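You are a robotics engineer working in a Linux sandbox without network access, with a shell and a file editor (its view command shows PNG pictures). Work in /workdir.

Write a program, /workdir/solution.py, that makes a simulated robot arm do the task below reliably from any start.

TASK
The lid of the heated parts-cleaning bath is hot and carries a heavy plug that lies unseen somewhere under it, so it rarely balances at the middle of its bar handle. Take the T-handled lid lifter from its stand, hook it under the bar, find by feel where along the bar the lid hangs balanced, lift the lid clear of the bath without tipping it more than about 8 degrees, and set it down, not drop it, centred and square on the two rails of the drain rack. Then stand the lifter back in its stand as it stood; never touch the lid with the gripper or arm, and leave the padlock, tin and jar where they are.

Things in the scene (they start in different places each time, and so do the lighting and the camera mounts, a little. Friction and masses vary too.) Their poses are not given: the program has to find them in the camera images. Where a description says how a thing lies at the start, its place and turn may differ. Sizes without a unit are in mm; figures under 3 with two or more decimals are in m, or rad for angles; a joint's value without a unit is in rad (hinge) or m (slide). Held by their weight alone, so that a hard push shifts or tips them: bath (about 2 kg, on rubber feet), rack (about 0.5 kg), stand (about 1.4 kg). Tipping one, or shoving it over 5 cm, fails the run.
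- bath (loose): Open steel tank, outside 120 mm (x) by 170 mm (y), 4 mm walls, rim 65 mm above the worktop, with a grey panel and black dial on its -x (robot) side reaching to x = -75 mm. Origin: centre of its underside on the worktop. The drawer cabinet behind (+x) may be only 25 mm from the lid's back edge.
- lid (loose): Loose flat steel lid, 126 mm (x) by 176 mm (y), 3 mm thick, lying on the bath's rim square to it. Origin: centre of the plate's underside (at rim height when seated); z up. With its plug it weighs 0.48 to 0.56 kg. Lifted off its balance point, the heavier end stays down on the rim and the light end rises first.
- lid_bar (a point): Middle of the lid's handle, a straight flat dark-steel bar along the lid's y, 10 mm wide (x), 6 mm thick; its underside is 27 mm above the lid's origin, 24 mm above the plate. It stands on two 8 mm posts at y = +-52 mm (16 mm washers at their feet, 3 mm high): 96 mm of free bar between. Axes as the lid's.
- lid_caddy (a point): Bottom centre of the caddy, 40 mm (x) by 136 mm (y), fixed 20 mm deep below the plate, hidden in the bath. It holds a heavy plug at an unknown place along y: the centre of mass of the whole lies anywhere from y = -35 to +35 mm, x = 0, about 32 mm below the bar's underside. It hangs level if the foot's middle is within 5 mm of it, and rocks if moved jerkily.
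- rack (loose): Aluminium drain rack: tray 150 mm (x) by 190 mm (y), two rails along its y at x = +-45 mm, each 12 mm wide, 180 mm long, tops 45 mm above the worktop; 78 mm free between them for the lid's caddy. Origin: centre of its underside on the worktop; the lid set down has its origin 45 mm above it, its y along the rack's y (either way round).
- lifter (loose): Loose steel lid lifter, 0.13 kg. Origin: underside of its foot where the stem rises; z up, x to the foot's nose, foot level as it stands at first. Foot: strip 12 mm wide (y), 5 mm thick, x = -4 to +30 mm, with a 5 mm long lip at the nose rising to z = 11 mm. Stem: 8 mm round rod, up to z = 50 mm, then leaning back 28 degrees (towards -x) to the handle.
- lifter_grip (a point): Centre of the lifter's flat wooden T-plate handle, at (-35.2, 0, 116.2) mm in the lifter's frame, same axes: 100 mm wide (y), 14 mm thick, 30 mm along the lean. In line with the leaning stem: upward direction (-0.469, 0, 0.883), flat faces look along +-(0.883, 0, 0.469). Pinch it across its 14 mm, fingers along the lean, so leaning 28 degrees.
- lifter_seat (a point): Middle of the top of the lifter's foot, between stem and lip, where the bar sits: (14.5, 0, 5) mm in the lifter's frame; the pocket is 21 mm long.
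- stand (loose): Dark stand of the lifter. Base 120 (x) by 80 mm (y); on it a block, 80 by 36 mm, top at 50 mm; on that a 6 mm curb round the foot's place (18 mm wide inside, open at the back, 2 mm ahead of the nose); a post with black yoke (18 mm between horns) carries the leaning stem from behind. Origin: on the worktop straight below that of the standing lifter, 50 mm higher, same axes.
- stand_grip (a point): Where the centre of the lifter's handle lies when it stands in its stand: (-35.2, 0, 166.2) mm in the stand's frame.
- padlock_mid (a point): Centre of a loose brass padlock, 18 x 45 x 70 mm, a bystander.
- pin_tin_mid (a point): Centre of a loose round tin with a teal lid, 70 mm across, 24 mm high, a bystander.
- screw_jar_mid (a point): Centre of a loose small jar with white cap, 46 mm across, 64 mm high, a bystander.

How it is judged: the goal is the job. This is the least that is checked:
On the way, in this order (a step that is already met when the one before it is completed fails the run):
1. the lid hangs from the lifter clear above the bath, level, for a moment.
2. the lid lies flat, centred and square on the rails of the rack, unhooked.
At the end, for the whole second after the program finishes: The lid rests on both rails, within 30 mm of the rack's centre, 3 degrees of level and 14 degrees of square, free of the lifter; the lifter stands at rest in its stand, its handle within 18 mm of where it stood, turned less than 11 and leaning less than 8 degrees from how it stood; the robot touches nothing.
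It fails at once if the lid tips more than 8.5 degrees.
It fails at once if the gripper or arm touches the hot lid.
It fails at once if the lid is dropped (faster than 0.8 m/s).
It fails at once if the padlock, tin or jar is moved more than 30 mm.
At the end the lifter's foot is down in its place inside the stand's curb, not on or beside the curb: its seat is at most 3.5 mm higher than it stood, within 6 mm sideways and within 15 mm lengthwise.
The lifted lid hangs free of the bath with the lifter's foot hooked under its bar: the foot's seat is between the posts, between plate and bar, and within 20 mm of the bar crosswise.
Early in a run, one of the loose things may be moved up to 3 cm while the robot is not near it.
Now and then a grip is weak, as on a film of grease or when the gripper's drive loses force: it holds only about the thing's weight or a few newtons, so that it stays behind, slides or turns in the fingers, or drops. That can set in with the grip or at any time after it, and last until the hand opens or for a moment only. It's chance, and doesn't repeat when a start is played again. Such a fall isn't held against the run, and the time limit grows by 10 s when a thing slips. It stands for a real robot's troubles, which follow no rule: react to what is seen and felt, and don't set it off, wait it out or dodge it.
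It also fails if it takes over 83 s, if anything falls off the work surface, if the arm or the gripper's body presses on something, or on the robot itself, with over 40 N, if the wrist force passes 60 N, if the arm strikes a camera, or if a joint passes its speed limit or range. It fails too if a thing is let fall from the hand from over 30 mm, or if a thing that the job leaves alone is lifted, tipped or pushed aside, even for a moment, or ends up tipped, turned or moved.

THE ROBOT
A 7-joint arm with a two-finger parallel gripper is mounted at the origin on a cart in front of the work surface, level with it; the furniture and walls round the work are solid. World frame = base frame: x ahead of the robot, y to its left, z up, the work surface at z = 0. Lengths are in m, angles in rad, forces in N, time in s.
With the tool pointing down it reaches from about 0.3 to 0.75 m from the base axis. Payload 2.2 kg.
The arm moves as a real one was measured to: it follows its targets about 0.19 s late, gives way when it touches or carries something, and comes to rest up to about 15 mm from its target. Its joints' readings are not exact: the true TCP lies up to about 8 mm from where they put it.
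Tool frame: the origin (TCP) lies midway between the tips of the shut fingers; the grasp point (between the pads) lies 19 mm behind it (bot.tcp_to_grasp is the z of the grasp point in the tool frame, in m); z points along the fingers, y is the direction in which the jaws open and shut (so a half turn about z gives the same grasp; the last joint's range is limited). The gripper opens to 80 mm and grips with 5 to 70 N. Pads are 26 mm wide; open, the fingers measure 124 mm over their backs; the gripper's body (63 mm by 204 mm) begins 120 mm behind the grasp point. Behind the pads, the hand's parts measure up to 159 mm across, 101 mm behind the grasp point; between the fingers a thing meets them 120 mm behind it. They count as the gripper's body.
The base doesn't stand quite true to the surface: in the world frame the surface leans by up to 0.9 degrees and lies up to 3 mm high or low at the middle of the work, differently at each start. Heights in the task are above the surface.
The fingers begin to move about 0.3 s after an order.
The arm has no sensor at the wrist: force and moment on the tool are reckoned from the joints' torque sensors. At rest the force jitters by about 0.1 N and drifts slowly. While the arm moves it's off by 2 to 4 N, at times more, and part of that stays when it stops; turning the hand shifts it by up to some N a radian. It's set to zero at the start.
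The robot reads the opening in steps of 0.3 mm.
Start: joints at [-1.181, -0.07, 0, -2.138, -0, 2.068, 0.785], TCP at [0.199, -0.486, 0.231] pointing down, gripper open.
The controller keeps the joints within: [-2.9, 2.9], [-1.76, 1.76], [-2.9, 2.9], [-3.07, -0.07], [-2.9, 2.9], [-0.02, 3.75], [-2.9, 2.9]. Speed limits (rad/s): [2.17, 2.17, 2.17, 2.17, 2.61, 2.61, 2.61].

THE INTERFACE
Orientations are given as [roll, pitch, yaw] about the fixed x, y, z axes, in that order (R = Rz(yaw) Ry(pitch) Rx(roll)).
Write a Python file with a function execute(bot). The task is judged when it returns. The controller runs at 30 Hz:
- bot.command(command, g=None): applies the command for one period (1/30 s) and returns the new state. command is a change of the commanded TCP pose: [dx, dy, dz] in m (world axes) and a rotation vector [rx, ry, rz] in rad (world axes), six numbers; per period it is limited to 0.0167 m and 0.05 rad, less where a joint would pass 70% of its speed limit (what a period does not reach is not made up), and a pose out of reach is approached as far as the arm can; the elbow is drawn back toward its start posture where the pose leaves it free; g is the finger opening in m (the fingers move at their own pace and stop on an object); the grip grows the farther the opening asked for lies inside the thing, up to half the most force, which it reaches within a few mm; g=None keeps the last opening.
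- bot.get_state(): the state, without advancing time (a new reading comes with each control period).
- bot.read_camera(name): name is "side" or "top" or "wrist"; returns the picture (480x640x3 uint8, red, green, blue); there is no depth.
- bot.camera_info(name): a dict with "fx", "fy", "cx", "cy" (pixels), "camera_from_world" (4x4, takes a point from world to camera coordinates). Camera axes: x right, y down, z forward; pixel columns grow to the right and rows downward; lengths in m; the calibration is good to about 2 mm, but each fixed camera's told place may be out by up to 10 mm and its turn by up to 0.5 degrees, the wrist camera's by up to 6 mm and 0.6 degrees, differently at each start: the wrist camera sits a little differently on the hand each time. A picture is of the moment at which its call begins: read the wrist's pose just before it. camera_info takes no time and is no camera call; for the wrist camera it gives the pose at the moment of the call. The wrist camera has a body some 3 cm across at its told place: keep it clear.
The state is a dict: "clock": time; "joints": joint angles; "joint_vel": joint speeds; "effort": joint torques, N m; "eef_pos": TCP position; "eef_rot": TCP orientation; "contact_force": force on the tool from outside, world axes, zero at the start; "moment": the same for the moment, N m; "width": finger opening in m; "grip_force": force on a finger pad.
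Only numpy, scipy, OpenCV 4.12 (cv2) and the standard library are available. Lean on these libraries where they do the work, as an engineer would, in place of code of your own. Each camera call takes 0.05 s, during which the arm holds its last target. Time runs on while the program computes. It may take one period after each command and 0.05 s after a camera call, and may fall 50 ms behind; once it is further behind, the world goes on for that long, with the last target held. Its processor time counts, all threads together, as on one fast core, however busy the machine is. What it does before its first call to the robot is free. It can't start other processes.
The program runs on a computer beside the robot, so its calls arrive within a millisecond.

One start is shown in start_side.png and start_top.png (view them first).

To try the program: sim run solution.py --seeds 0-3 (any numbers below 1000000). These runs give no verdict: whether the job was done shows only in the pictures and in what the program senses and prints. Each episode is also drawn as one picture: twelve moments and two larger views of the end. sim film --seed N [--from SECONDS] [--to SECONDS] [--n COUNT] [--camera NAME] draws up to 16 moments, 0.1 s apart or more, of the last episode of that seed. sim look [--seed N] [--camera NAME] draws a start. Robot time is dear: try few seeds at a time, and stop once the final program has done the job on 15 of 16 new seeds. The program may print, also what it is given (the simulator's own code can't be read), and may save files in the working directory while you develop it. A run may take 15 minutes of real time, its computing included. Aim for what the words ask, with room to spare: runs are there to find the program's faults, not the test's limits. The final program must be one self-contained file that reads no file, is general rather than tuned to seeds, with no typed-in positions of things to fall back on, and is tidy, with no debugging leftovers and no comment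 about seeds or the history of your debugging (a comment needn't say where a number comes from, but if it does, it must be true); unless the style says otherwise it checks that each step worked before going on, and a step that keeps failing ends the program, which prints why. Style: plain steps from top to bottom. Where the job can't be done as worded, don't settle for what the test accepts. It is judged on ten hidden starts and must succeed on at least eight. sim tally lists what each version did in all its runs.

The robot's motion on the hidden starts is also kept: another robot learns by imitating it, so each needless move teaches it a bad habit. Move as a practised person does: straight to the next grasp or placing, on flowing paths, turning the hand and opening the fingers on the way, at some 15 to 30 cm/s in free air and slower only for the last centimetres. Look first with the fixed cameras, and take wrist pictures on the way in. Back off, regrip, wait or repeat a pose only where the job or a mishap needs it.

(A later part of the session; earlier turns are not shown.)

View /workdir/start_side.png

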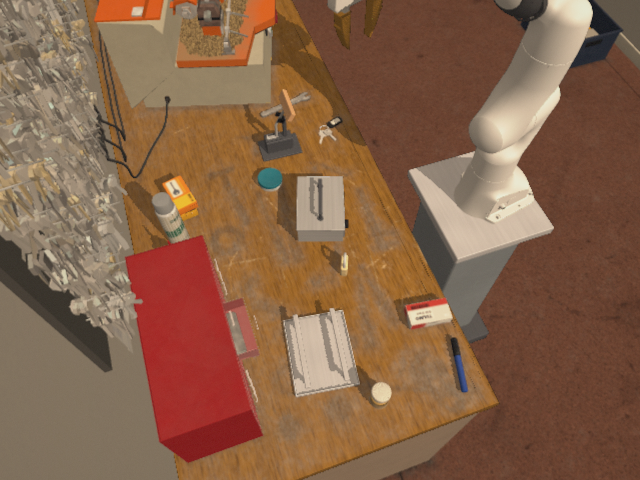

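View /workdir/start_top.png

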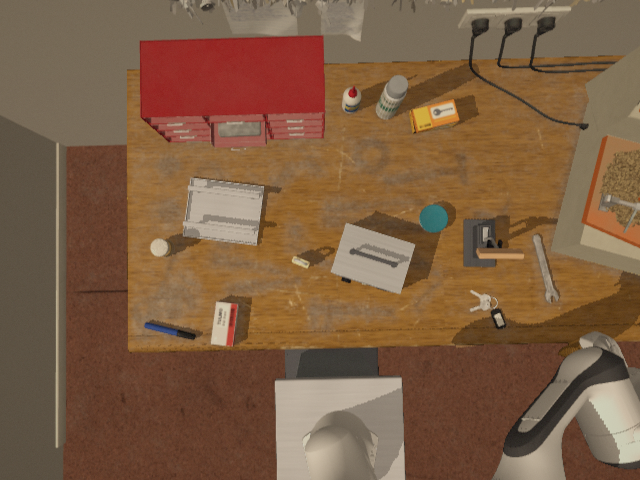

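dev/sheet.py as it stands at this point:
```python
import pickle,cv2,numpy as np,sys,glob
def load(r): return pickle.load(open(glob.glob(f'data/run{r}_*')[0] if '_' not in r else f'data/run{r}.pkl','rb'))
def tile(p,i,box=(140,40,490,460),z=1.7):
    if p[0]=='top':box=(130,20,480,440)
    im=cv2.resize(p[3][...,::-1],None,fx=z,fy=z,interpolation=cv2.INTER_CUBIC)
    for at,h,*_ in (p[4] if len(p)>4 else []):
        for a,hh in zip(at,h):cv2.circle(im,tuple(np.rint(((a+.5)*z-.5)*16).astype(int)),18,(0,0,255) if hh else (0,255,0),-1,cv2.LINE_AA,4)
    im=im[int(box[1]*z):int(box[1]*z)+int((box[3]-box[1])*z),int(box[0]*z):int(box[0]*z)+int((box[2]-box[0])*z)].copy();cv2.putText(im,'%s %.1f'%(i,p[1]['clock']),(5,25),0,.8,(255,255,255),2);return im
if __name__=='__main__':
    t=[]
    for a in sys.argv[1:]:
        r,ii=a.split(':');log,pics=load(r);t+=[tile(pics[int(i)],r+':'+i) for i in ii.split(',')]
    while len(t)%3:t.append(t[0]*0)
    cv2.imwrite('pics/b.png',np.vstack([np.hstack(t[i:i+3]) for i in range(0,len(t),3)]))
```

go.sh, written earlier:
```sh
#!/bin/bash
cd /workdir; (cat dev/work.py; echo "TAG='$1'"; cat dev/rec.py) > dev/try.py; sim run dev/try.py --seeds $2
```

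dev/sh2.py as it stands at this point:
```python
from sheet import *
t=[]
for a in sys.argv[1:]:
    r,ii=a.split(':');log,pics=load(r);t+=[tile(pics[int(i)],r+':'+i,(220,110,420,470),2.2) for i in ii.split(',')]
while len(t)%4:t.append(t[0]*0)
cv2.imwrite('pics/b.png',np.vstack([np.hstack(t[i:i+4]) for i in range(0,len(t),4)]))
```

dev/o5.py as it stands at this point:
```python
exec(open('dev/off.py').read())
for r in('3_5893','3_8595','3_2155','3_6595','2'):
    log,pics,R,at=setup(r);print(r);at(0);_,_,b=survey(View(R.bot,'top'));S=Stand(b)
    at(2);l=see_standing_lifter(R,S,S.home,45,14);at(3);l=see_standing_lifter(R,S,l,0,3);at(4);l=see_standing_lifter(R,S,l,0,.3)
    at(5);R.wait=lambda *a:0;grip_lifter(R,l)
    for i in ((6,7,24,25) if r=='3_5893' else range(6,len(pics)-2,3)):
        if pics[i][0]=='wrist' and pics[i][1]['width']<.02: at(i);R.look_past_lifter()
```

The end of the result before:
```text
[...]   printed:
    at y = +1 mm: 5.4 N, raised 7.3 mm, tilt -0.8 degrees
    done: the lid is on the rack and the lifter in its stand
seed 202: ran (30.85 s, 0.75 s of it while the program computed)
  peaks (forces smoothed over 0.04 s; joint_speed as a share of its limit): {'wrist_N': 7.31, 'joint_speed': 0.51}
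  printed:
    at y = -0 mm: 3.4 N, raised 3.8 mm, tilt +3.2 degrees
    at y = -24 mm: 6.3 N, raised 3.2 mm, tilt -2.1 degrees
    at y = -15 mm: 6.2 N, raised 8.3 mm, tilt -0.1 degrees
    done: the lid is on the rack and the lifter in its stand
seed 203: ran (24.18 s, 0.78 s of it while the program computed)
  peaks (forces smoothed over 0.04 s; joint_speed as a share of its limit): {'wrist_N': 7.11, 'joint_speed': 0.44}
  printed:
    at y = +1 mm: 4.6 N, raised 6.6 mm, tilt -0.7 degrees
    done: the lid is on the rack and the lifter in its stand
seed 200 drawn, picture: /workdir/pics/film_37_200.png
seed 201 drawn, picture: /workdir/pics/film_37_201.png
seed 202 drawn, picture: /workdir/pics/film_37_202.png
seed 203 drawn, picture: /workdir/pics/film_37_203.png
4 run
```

```bash
cd /workdir && cat > dev/ends.py <<'E'
import cv2,sys,glob,os,numpy as np
t=[]
for s in sys.argv[1:]:
    f=max(glob.glob(f'pics/film_*_{s}.png'),key=os.path.getmtime);im=cv2.imread(f)
    a=np.hstack([im[675:,80:480],im[740:1050,660:1160].repeat(1,0)[:0]]) if 0 else None
    top=cv2.resize(im[770:1020,680:1130],None,fx=1.4,fy=1.4,interpolation=cv2.INTER_CUBIC)
    w=im[720:1070,130:430];x=np.hstack([top,w]);cv2.putText(x,s,(5,25),0,.9,(255,255,255),2);t.append(x)
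if len(t)%2:t.append(t[0]*0)
cv2.imwrite('pics/b.png',np.vstack([np.hstack(t[i:i+2]) for i in range(0,len(t),2)]))
E
python3 dev/ends.py 200 201 202 203
```

View /workdir/pics/b.png

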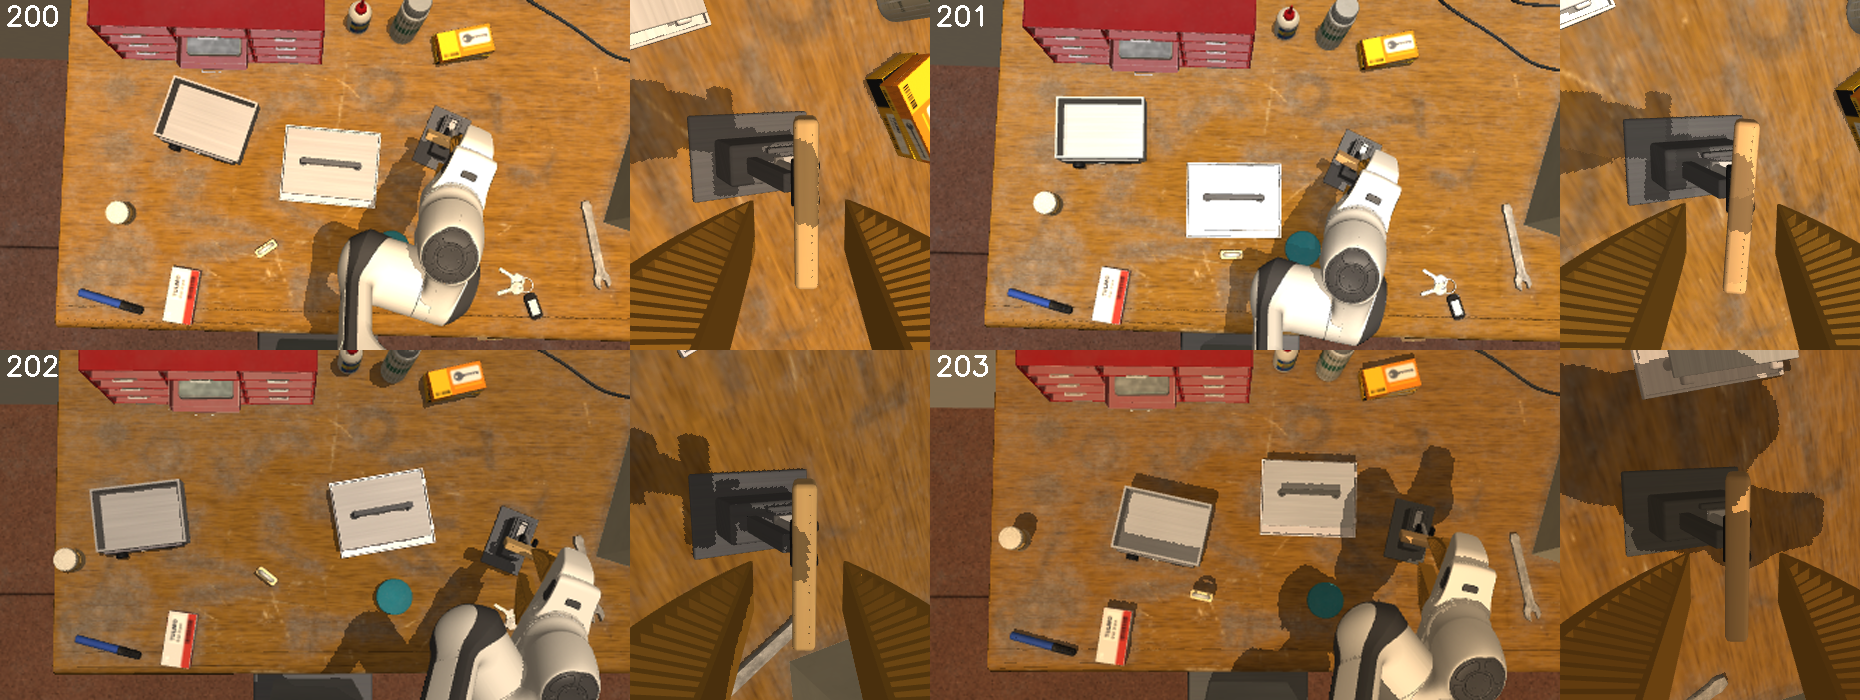

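```bash
cd /workdir && sim run solution.py --seeds 204-209 | grep -v drawn; python3 dev/ends.py 204 205 206 207 208 209
```

View /workdir/pics/b.png

```text
seed 204: ran (31.74 s, 0.42 s of it while the program computed)
  peaks (forces smoothed over 0.04 s; joint_speed as a share of its limit): {'wrist_N': 7.31, 'joint_speed': 0.49}
  printed:
    at y = +1 mm: 6.3 N, raised 1.9 mm, tilt +2.1 degrees
    at y = -14 mm: 6.7 N, raised 7.7 mm, tilt -4.6 degrees
    at y = -4 mm: 6.1 N, raised 7.7 mm, tilt +0.6 degrees
    done: the lid is on the rack and the lifter in its stand
seed 205: ran (17.37 s, 0.68 s of it while the program computed)
  peaks (forces smoothed over 0.04 s; joint_speed as a share of its limit): {'wrist_N': 2.18, 'joint_speed': 0.41}
  printed:
    at y = +3 mm: 0.9 N, raised 14.1 mm, tilt +0.3 degrees
    stopped: the rails are not felt under the lid
seed 206: ran (28.66 s, 0.34 s of it while the program computed)
  peaks (forces smoothed over 0.04 s; joint_speed as a share of its limit): {'wrist_N': 6.84, 'joint_speed': 0.53}
  printed:
    at y = +1 mm: 4.5 N, raised 2.0 mm, tilt +2.7 degrees
    at y = -17 mm: 5.1 N, raised 2.5 mm, tilt +3.5 degrees
    at y = -28 mm: 4.8 N, raised 9.0 mm, tilt -0.1 degrees
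    done: the lid is on the rack and the lifter in its stand
seed 207: ran (29.33 s, 0.37 s of it while the program computed)
  peaks (forces smoothed over 0.04 s; joint_speed as a share of its limit): {'wrist_N': 7.22, 'joint_speed': 0.31}
  printed:
    at y = +0 mm: 4.1 N, raised 4.1 mm, tilt -3.2 degrees
    at y = +21 mm: 6.2 N, raised 4.3 mm, tilt +2.2 degrees
    at y = +13 mm: 6.1 N, raised 8.8 mm, tilt -0.3 degrees
    done: the lid is on the rack and the lifter in its stand
seed 208: ran (29.37 s, 0.09 s of it while the program computed)
  peaks (forces smoothed over 0.04 s; joint_speed as a share of its limit): {'wrist_N': 6.95, 'joint_speed': 0.46}
  printed:
    at y = +1 mm: 3.2 N, raised 3.9 mm, tilt -3.9 degrees
    at y = +24 mm: 5.5 N, raised 4.3 mm, tilt -2.5 degrees
    at y = +29 mm: 3.7 N, raised 8.7 mm, tilt +0.8 degrees
    done: the lid is on the rack and the lifter in its stand
seed 209: ran (4.48 s, 0.14 s of it while the program computed)
  peaks (forces smoothed over 0.04 s; joint_speed as a share of its limit): {'wrist_N': 1.02, 'joint_speed': 0.59}
  printed:
    stopped: the lifter is not to be seen in its stand
6 run
```

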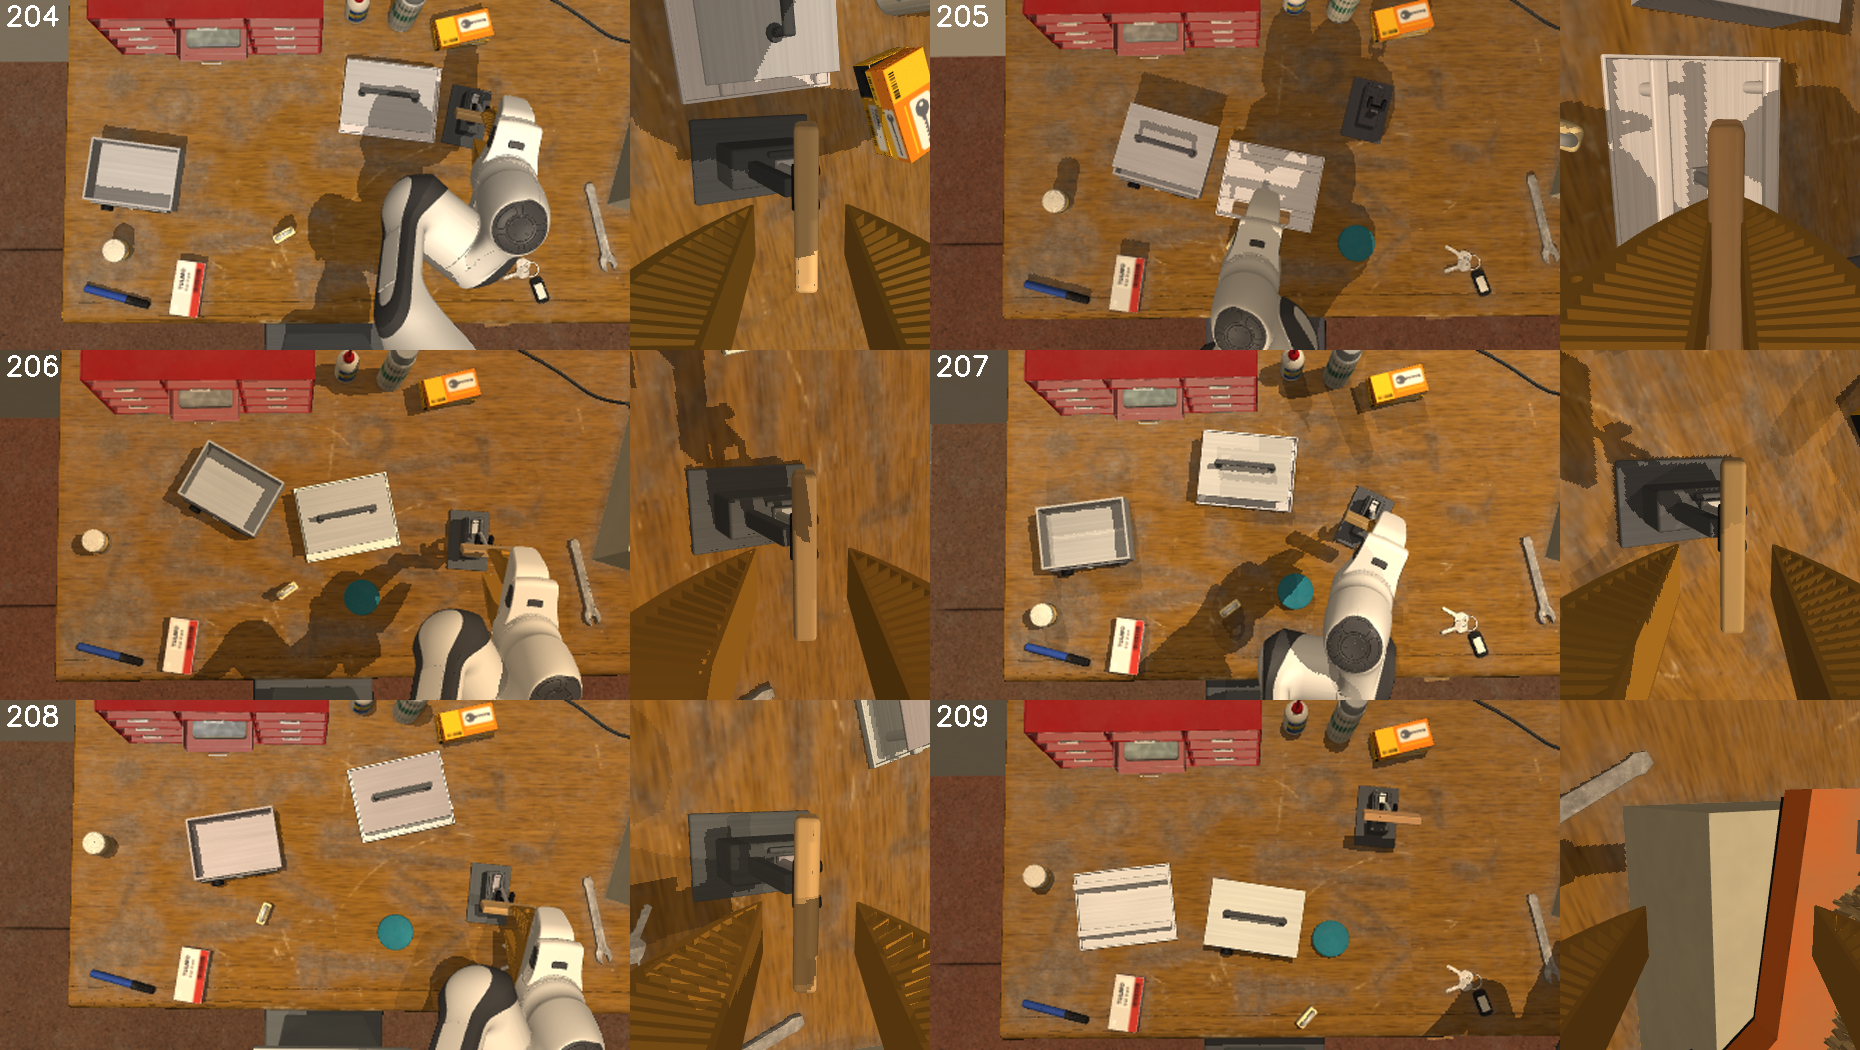

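```bash
cd /workdir && export OPENBLAS_NUM_THREADS=1; dev/go.sh 7 205,209 | grep -v ' slip [012]\.[05]$'; cat dev/ts.py; ls data/looks | head -5
```

```text
seed 205: ran (17.14 s, 0.23 s of it while the program computed)
  peaks (forces smoothed over 0.04 s; joint_speed as a share of its limit): {'wrist_N': 2.18, 'joint_speed': 0.41}
  printed:
    0.2 p0 survey [540.4 204.4  65.    0.   -0.  -16.3] [490.8 -15.1   0.   -0.   -0.  -11.6] [ 636.  -191.2   50.     0.     0.   -14.5]
    0.2 p1 mount [ 4.6 -2.9 -2.6 -0.2  0.1  0.2] 0.97
    2.6 p2 standing [ 640.7 -195.3   51.5   -0.9   -0.3  -13.5] 0.89 [ 0.  0. -0.  0. -0.  0.] 1.0
    3.1 p3 standing [ 640.6 -194.5   53.3   -0.8   -0.6  -13.5] 0.83 [ 0.  -0.  -0.   0.  -0.  -0.1] 1.0
    3.8 p4 standing [ 640.5 -193.9   53.4   -0.8   -0.6  -13.4] 0.86 [ 0.2  0.6  0.  -0.   0.  -0.1] 0.95
    4.6 p4 grip [-0.4 -0.6 -0.7 -0.  -0.1  0.2]
    7.2 p7 lid [542.5 205.5  71.8  -0.2  -0.9 -15.3] 0.86
    7.5 p8 lid [539.8 206.   77.6  -0.1  -0.7 -15.3] 0.84
    8.1 p9 lid [538.1 207.8  79.2   0.   -0.4 -15.1] 0.74
    9.2 p10 lid [540.5 207.3  79.2   0.   -0.4 -15.1] 0.52
    9.2 p10 hooked [-19.1   0.    8.4   0.    0.2  -0. ]
    10.3 p11 raised [ 0.2 -0.4 -0.2  0.2  0.1 -0.1] 0.53
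    10.3 p11 trial [-10.2   1.5  27.3   0.2  -0.5   0. ] 4.48 0.16 -0.12
    10.7 p12 raised [ 5.4 -1.4  8.1  0.3  1.6  0. ] 0.6
    10.7 p12 trial [-9.4  1.5 30.8  0.2 -0.6  0.1] 15.54 0.34 0.69
    at y = +3 mm: 0.7 N, raised 14.0 mm, tilt +0.3 degrees
    11.6 p13 raised [ 4.1 -3.4  0.   0.3  0.1 -0.2] 0.54
    11.6 p14 landing [-1.7  5.3  0. ] 0.38 0.66 [482.7   2.8   0.   -0.   -0.  -11.6] 1.0
    stopped: the rails are not felt under the lid
    saved /workdir/data/run7_4479.pkl t=15.7 q4min -2.97
seed 209: ran (4.63 s, 0.19 s of it while the program computed)
  peaks (forces smoothed over 0.04 s; joint_speed as a share of its limit): {'wrist_N': 1.01, 'joint_speed': 0.59}
  printed:
    0.2 p0 survey [454.   23.1  65.    0.    0.   -8.9] [480.7 275.1   0.    0.   -0.    5.7] [ 505.8 -610.3   50.     0.     0.   -17. ]
    0.3 p1 mount [ 0.2 -1.3 -3.   0.1  0.4 -0.1] 1.0
    2.6 p2 standing [ 520.1 -608.4   60.6   -0.6    0.1  -23.6] 0.45 [-11.4   1.9  -0.   -0.   -0.    7.6] 0.53
    3.2 p3 standing [ 502.4 -599.9   53.2    0.3   -0.2  -14.9] 0.32 [10.2 -0.7  0.  -0.  -0.  -1. ] 0.62
    stopped: the lifter is not to be seen in its stand
    saved /workdir/data/run7_132.pkl t=3.3 q4min -2.17
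seed 205 drawn, picture: /workdir/pics/film_45_205.png
seed 209 drawn, picture: /workdir/pics/film_45_209.png
2 run
exec(open('dev/work.py').read())
import pickle,glob,time
np.set_printoptions(precision=1,suppress=True,linewidth=200)
def DBG(*a):pass
class B:
    def __init__(s,d):s.d=d
    def camera_info(s,n):return s.d[n+'_info']
    def read_camera(s,n):return s.d[n]
Q=[];_f=View.fit
def f(s,*a,**k):
    r=_f(s,*a,**k);Q.append(round(r[1],2));return r
View.fit=f;tiles=[]
for fn in sorted(glob.glob('data/s*.pkl'))+sorted(glob.glob('data/w_*')):
    d=pickle.load(open(fn,'rb'));Q.clear();t=time.process_time();v=View(B(d),'top')
    try:r=survey(v)
    except GiveUp as e:print(fn,e,Q);continue
    print(fn,*[within(np.eye(4),T)[[0,1,5]] for T in r],np.array(Q)*100,round(time.process_time()-t,3))
    print('   tint',[round(float(np.median(tint_of(sample(v.rgb,v.project(apply(T,P*MM))[None])))),2) for T,P in zip(r,(np.array([[40,0,3],[-40,0,3.]]),np.array([[0,0,3],[0,40,3.]]),np.array([[40,30,-44],[-40,30,-44],[0,30,-44.]])))])
    im=d['top'][...,::-1].copy()
    for T,m,c in zip(r,(LID_EDGES,RACK_EDGES,BASE_EDGES),((0,255,0),(255,0,0),(0,255,255))):
        for p in v.project(apply(T,m[:,:3])):cv2.circle(im,tuple(np.rint(p).astype(int)),1,c,-1)
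    tiles.append(cv2.resize(im[130:310,140:560],None,fx=.7,fy=.7,interpolation=cv2.INTER_AREA))
while len(tiles)%6:tiles.append(tiles[0]*0)
cv2.imwrite('pics/a.png',np.vstack([np.hstack(tiles[i:i+6]) for i in range(0,len(tiles),6)]))
t100.png
t101.png
t102.png
t103.png
t104.png
```

```bash
cd /workdir && export OPENBLAS_NUM_THREADS=1; python3 dev/sheet.py 7_4479:7,8,9,10,11,12; python3 - <<'E'
import sys;sys.path.insert(0,'dev')
from sheet import *
log,pics=load('7_132');p=pics[0];im=cv2.resize(p[3][...,::-1],None,fx=2,fy=2)
for at,h,*_ in p[4]:
    for a in at:cv2.circle(im,tuple(np.rint(a*2).astype(int)),2,(0,255,0),-1)
cv2.imwrite('pics/a.png',im)
E
```

View /workdir/pics/b.png

View /workdir/pics/a.png

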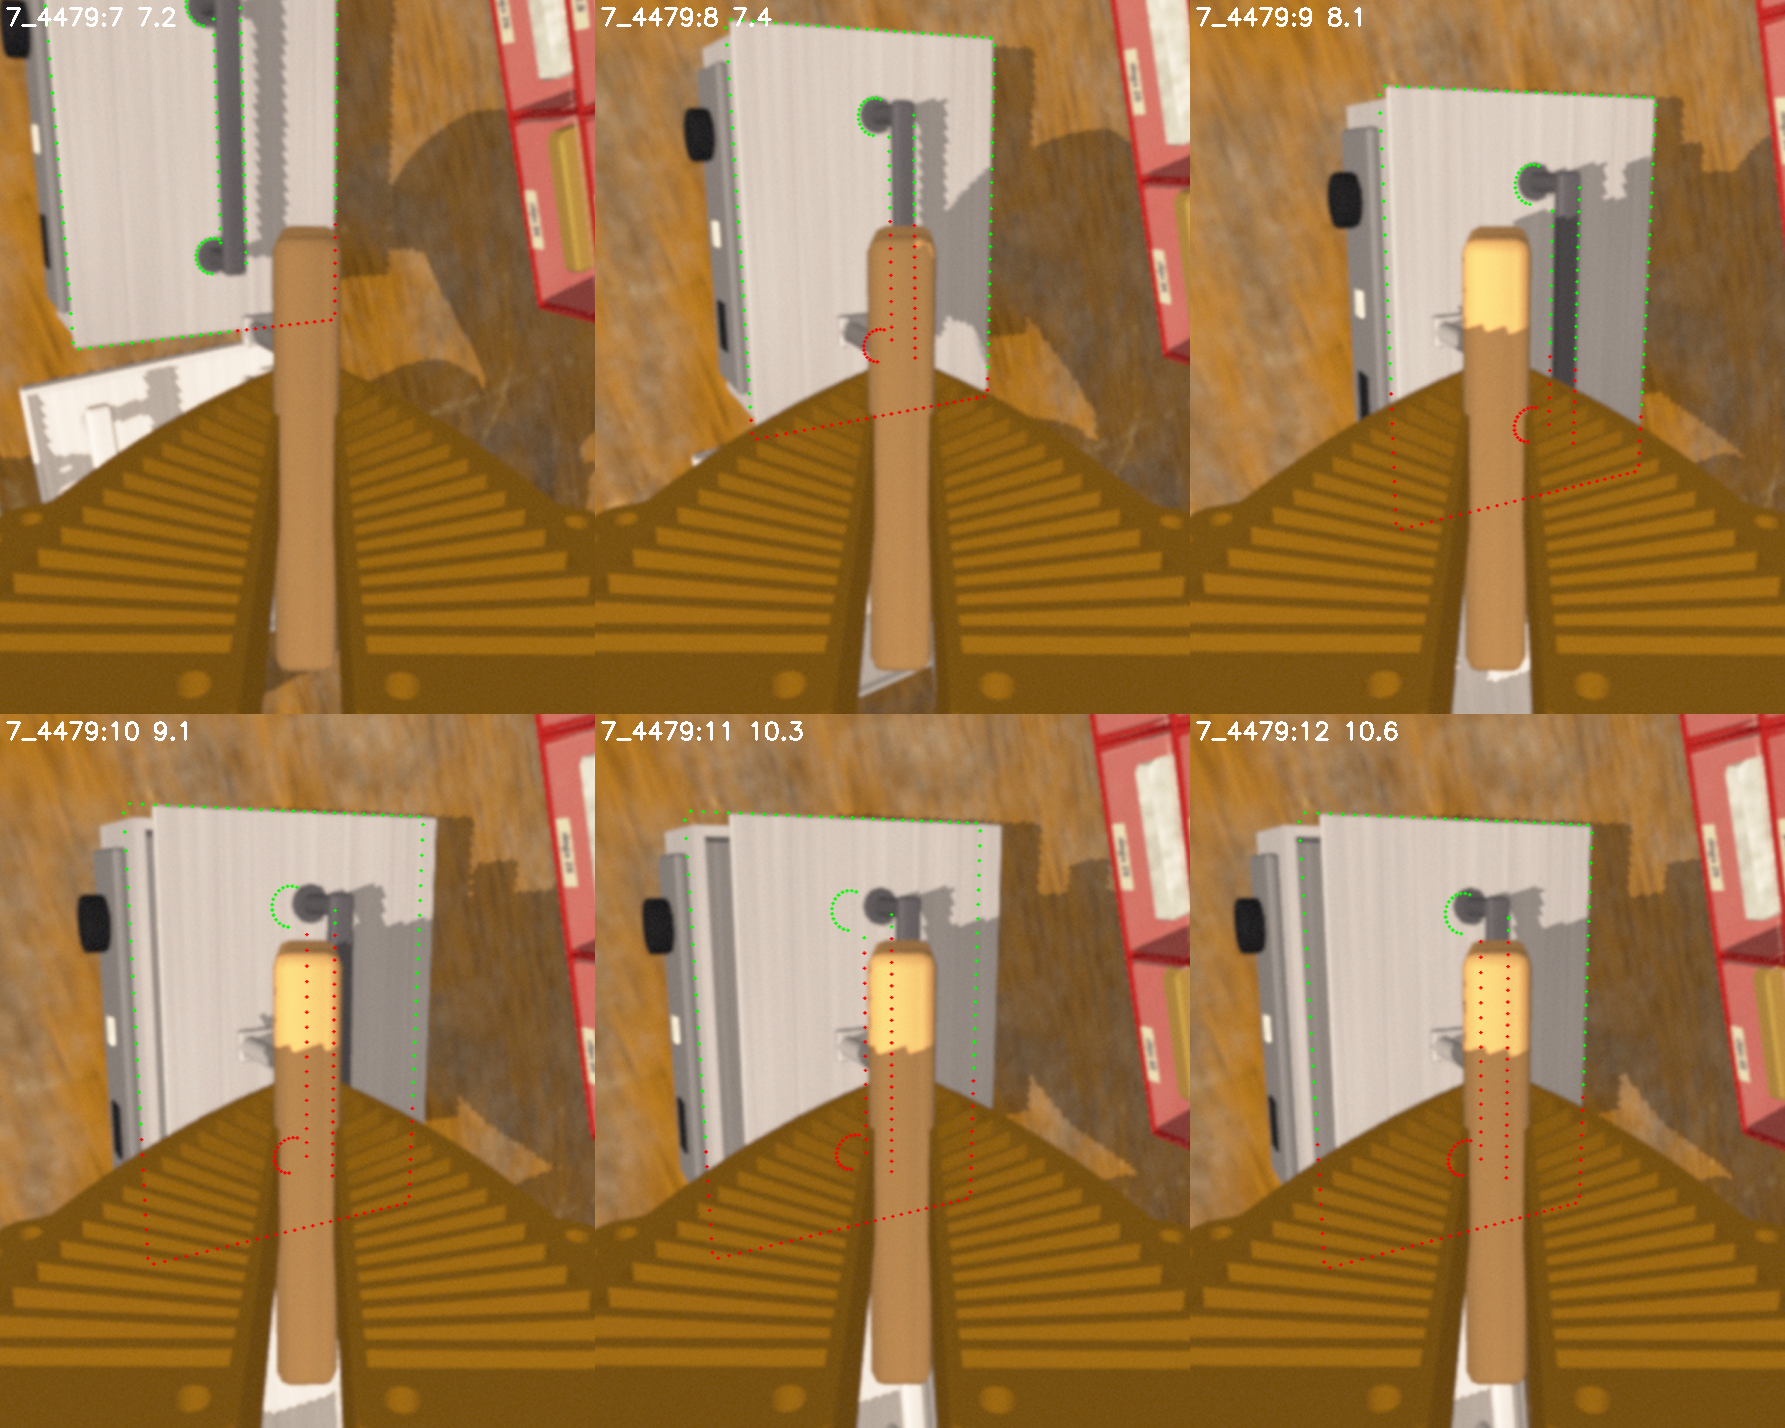

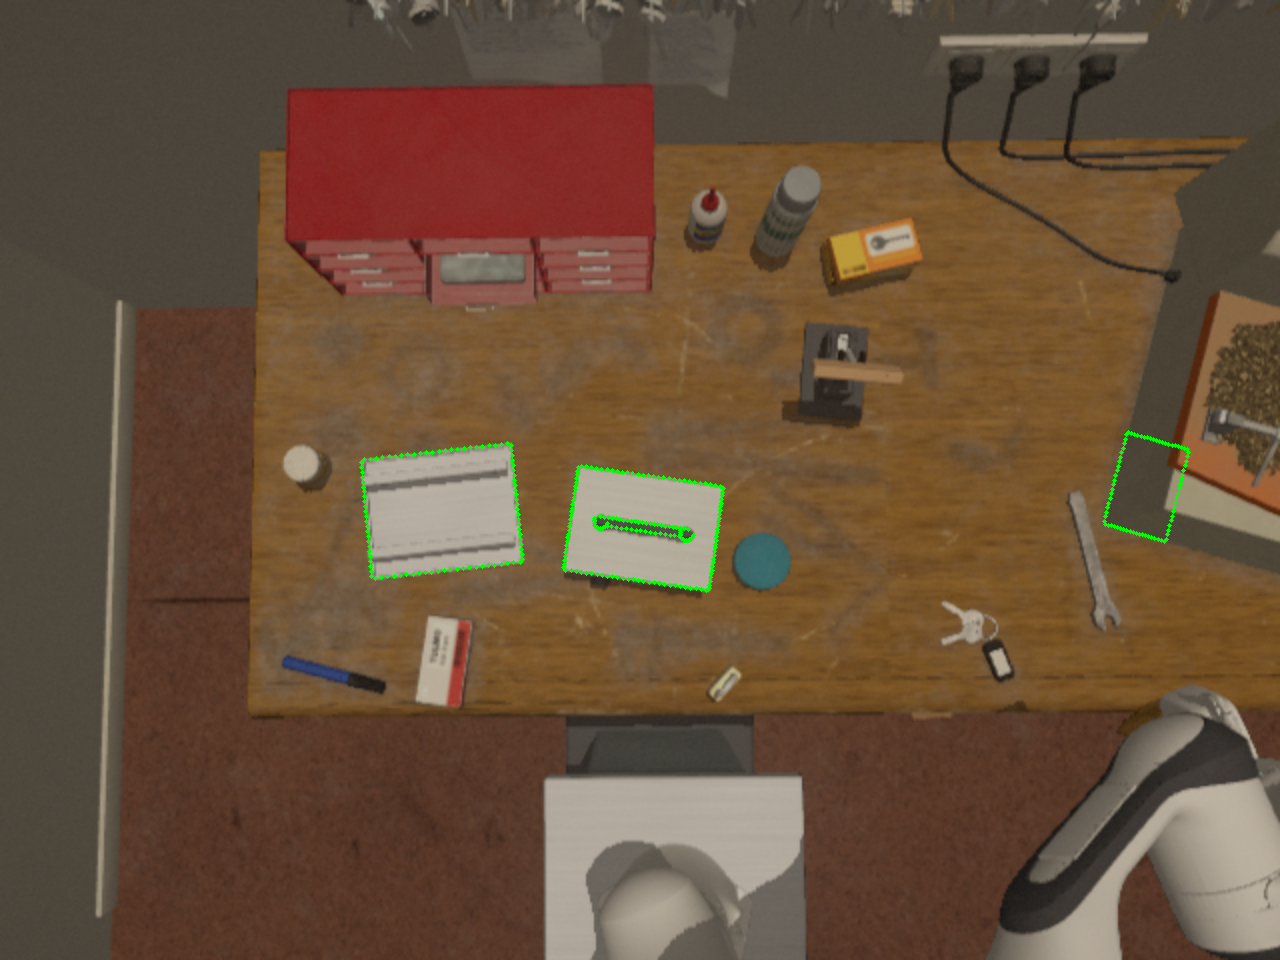

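```bash
cd /workdir && export OPENBLAS_NUM_THREADS=1; cat > dev/o12.py <<'E'
exec(open('dev/off.py').read())
def DBG(*a):pass
runs='7_4479 6_4759 6_8108 5_8108 6_2909 6_1070 5_1911 5_5475 5_5109 4_5893 4_6595 4_8502 4_9979 3_8595 3_2155 2_8520'.split()
SURE=LID_EDGES[LID_EDGES[:,0]>-60*MM]
tiles=[]
for r in runs:
    log,pics,R,at=setup(r);R.wait=lambda *a:0;R.held=inv(PINCH);R.follow_slip=lambda *a:False
    ii=[i for i,p in enumerate(pics) if p[0]=='wrist' and any(len(x[0])==len(LID_EDGES) for x in p[4])][:4];out=[];o2=[]
    T0=[x for x in pics[ii[0]][4] if len(x[0])==len(LID_EDGES)][-1][2]
    for i in ii:
        at(i);v,_,_=R.look_past_lifter();T=[x for x in pics[i][4] if len(x[0])==len(LID_EDGES)][-1][2]
        T1,a=v.fit(SURE,v.search(SURE,T0,x=(6,1.5),y=(6,1.5),z=(6,2),rz=(2,1)),(20,20,14,.05,.05,10))
        out.append('%.1f/%.1f(%.2f)'%(T[2,3]*1e3,T1[2,3]*1e3,a))
        if i==ii[2]:
            c=v.project(apply(T1,np.array([-63,55,3.])*MM)).astype(int)
            im=cv2.resize(pics[i][3][c[1]-50:c[1]+50,c[0]-25:c[0]+20,::-1],None,fx=5,fy=5,interpolation=cv2.INTER_NEAREST)
            for y in range(20,88,8):
                p=(v.project(apply(T1,np.array([-63,y,3.])*MM))-c+(25.5,50.5))*5;cv2.circle(im,tuple(p.astype(int)),2,(0,255,0),-1)
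            cv2.putText(im,r,(2,20),0,.7,(255,255,255),2);tiles.append(im)
    print(r,*out)
cv2.imwrite('pics/b.png',np.vstack([np.hstack(tiles[:8]),np.hstack(tiles[8:])]))
E
python3 dev/o12.py
```

View /workdir/pics/b.png

```text
7_4479 71.8/69.5(0.94) 77.6/70.7(0.99) 79.2/70.3(0.99) 79.2/71.1(1.00)
6_4759 66.4/63.4(0.67) 65.9/66.0(0.83) 65.2/62.1(0.86) 65.3/63.9(0.91)
6_8108 70.5/70.2(0.97) 71.4/71.7(0.98) 71.5/71.3(1.00) 71.6/71.6(1.00)
5_8108 70.5/70.3(0.99) 71.6/71.9(0.97) 71.7/71.6(0.98) 71.8/71.8(1.00)
6_2909 73.2/73.3(0.87) 73.8/76.0(0.97) 73.5/75.4(0.91) 73.3/75.0(0.98)
6_1070 68.8/69.0(0.93) 69.2/70.1(0.98) 69.2/69.7(0.91) 69.1/69.7(0.97)
5_1911 70.7/69.9(0.97) 71.8/71.9(0.92) 71.6/71.2(0.90) 71.9/71.6(0.95)
5_5475 67.6/67.3(0.92) 68.2/69.0(0.97) 68.2/68.6(0.88) 68.5/68.5(0.98)
5_5109 66.8/66.4(0.92) 68.1/68.6(1.00) 68.3/68.5(0.97) 68.4/69.2(1.00)
4_5893 71.2/70.5(0.95) 72.4/72.5(0.99) 72.9/74.4(0.90) 73.2/75.3(0.98)
4_6595 70.8/70.1(0.98) 72.4/72.1(1.00) 72.6/72.1(0.96) 72.5/72.2(1.00)
4_8502 67.1/67.3(0.98) 67.9/67.6(0.99) 67.8/68.1(0.97) 67.7/68.0(1.00)
4_9979 71.1/70.6(0.93) 72.1/72.3(1.00) 72.4/72.6(0.98) 72.6/72.7(1.00)
Traceback (most recent call last):
  File "/workdir/dev/o12.py", line 9, in <module>
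    T0=[x for x in pics[ii[0]][4] if len(x[0])==len(LID_EDGES)][-1][2]
                        ~~^^^
IndexError: list index out of range
```

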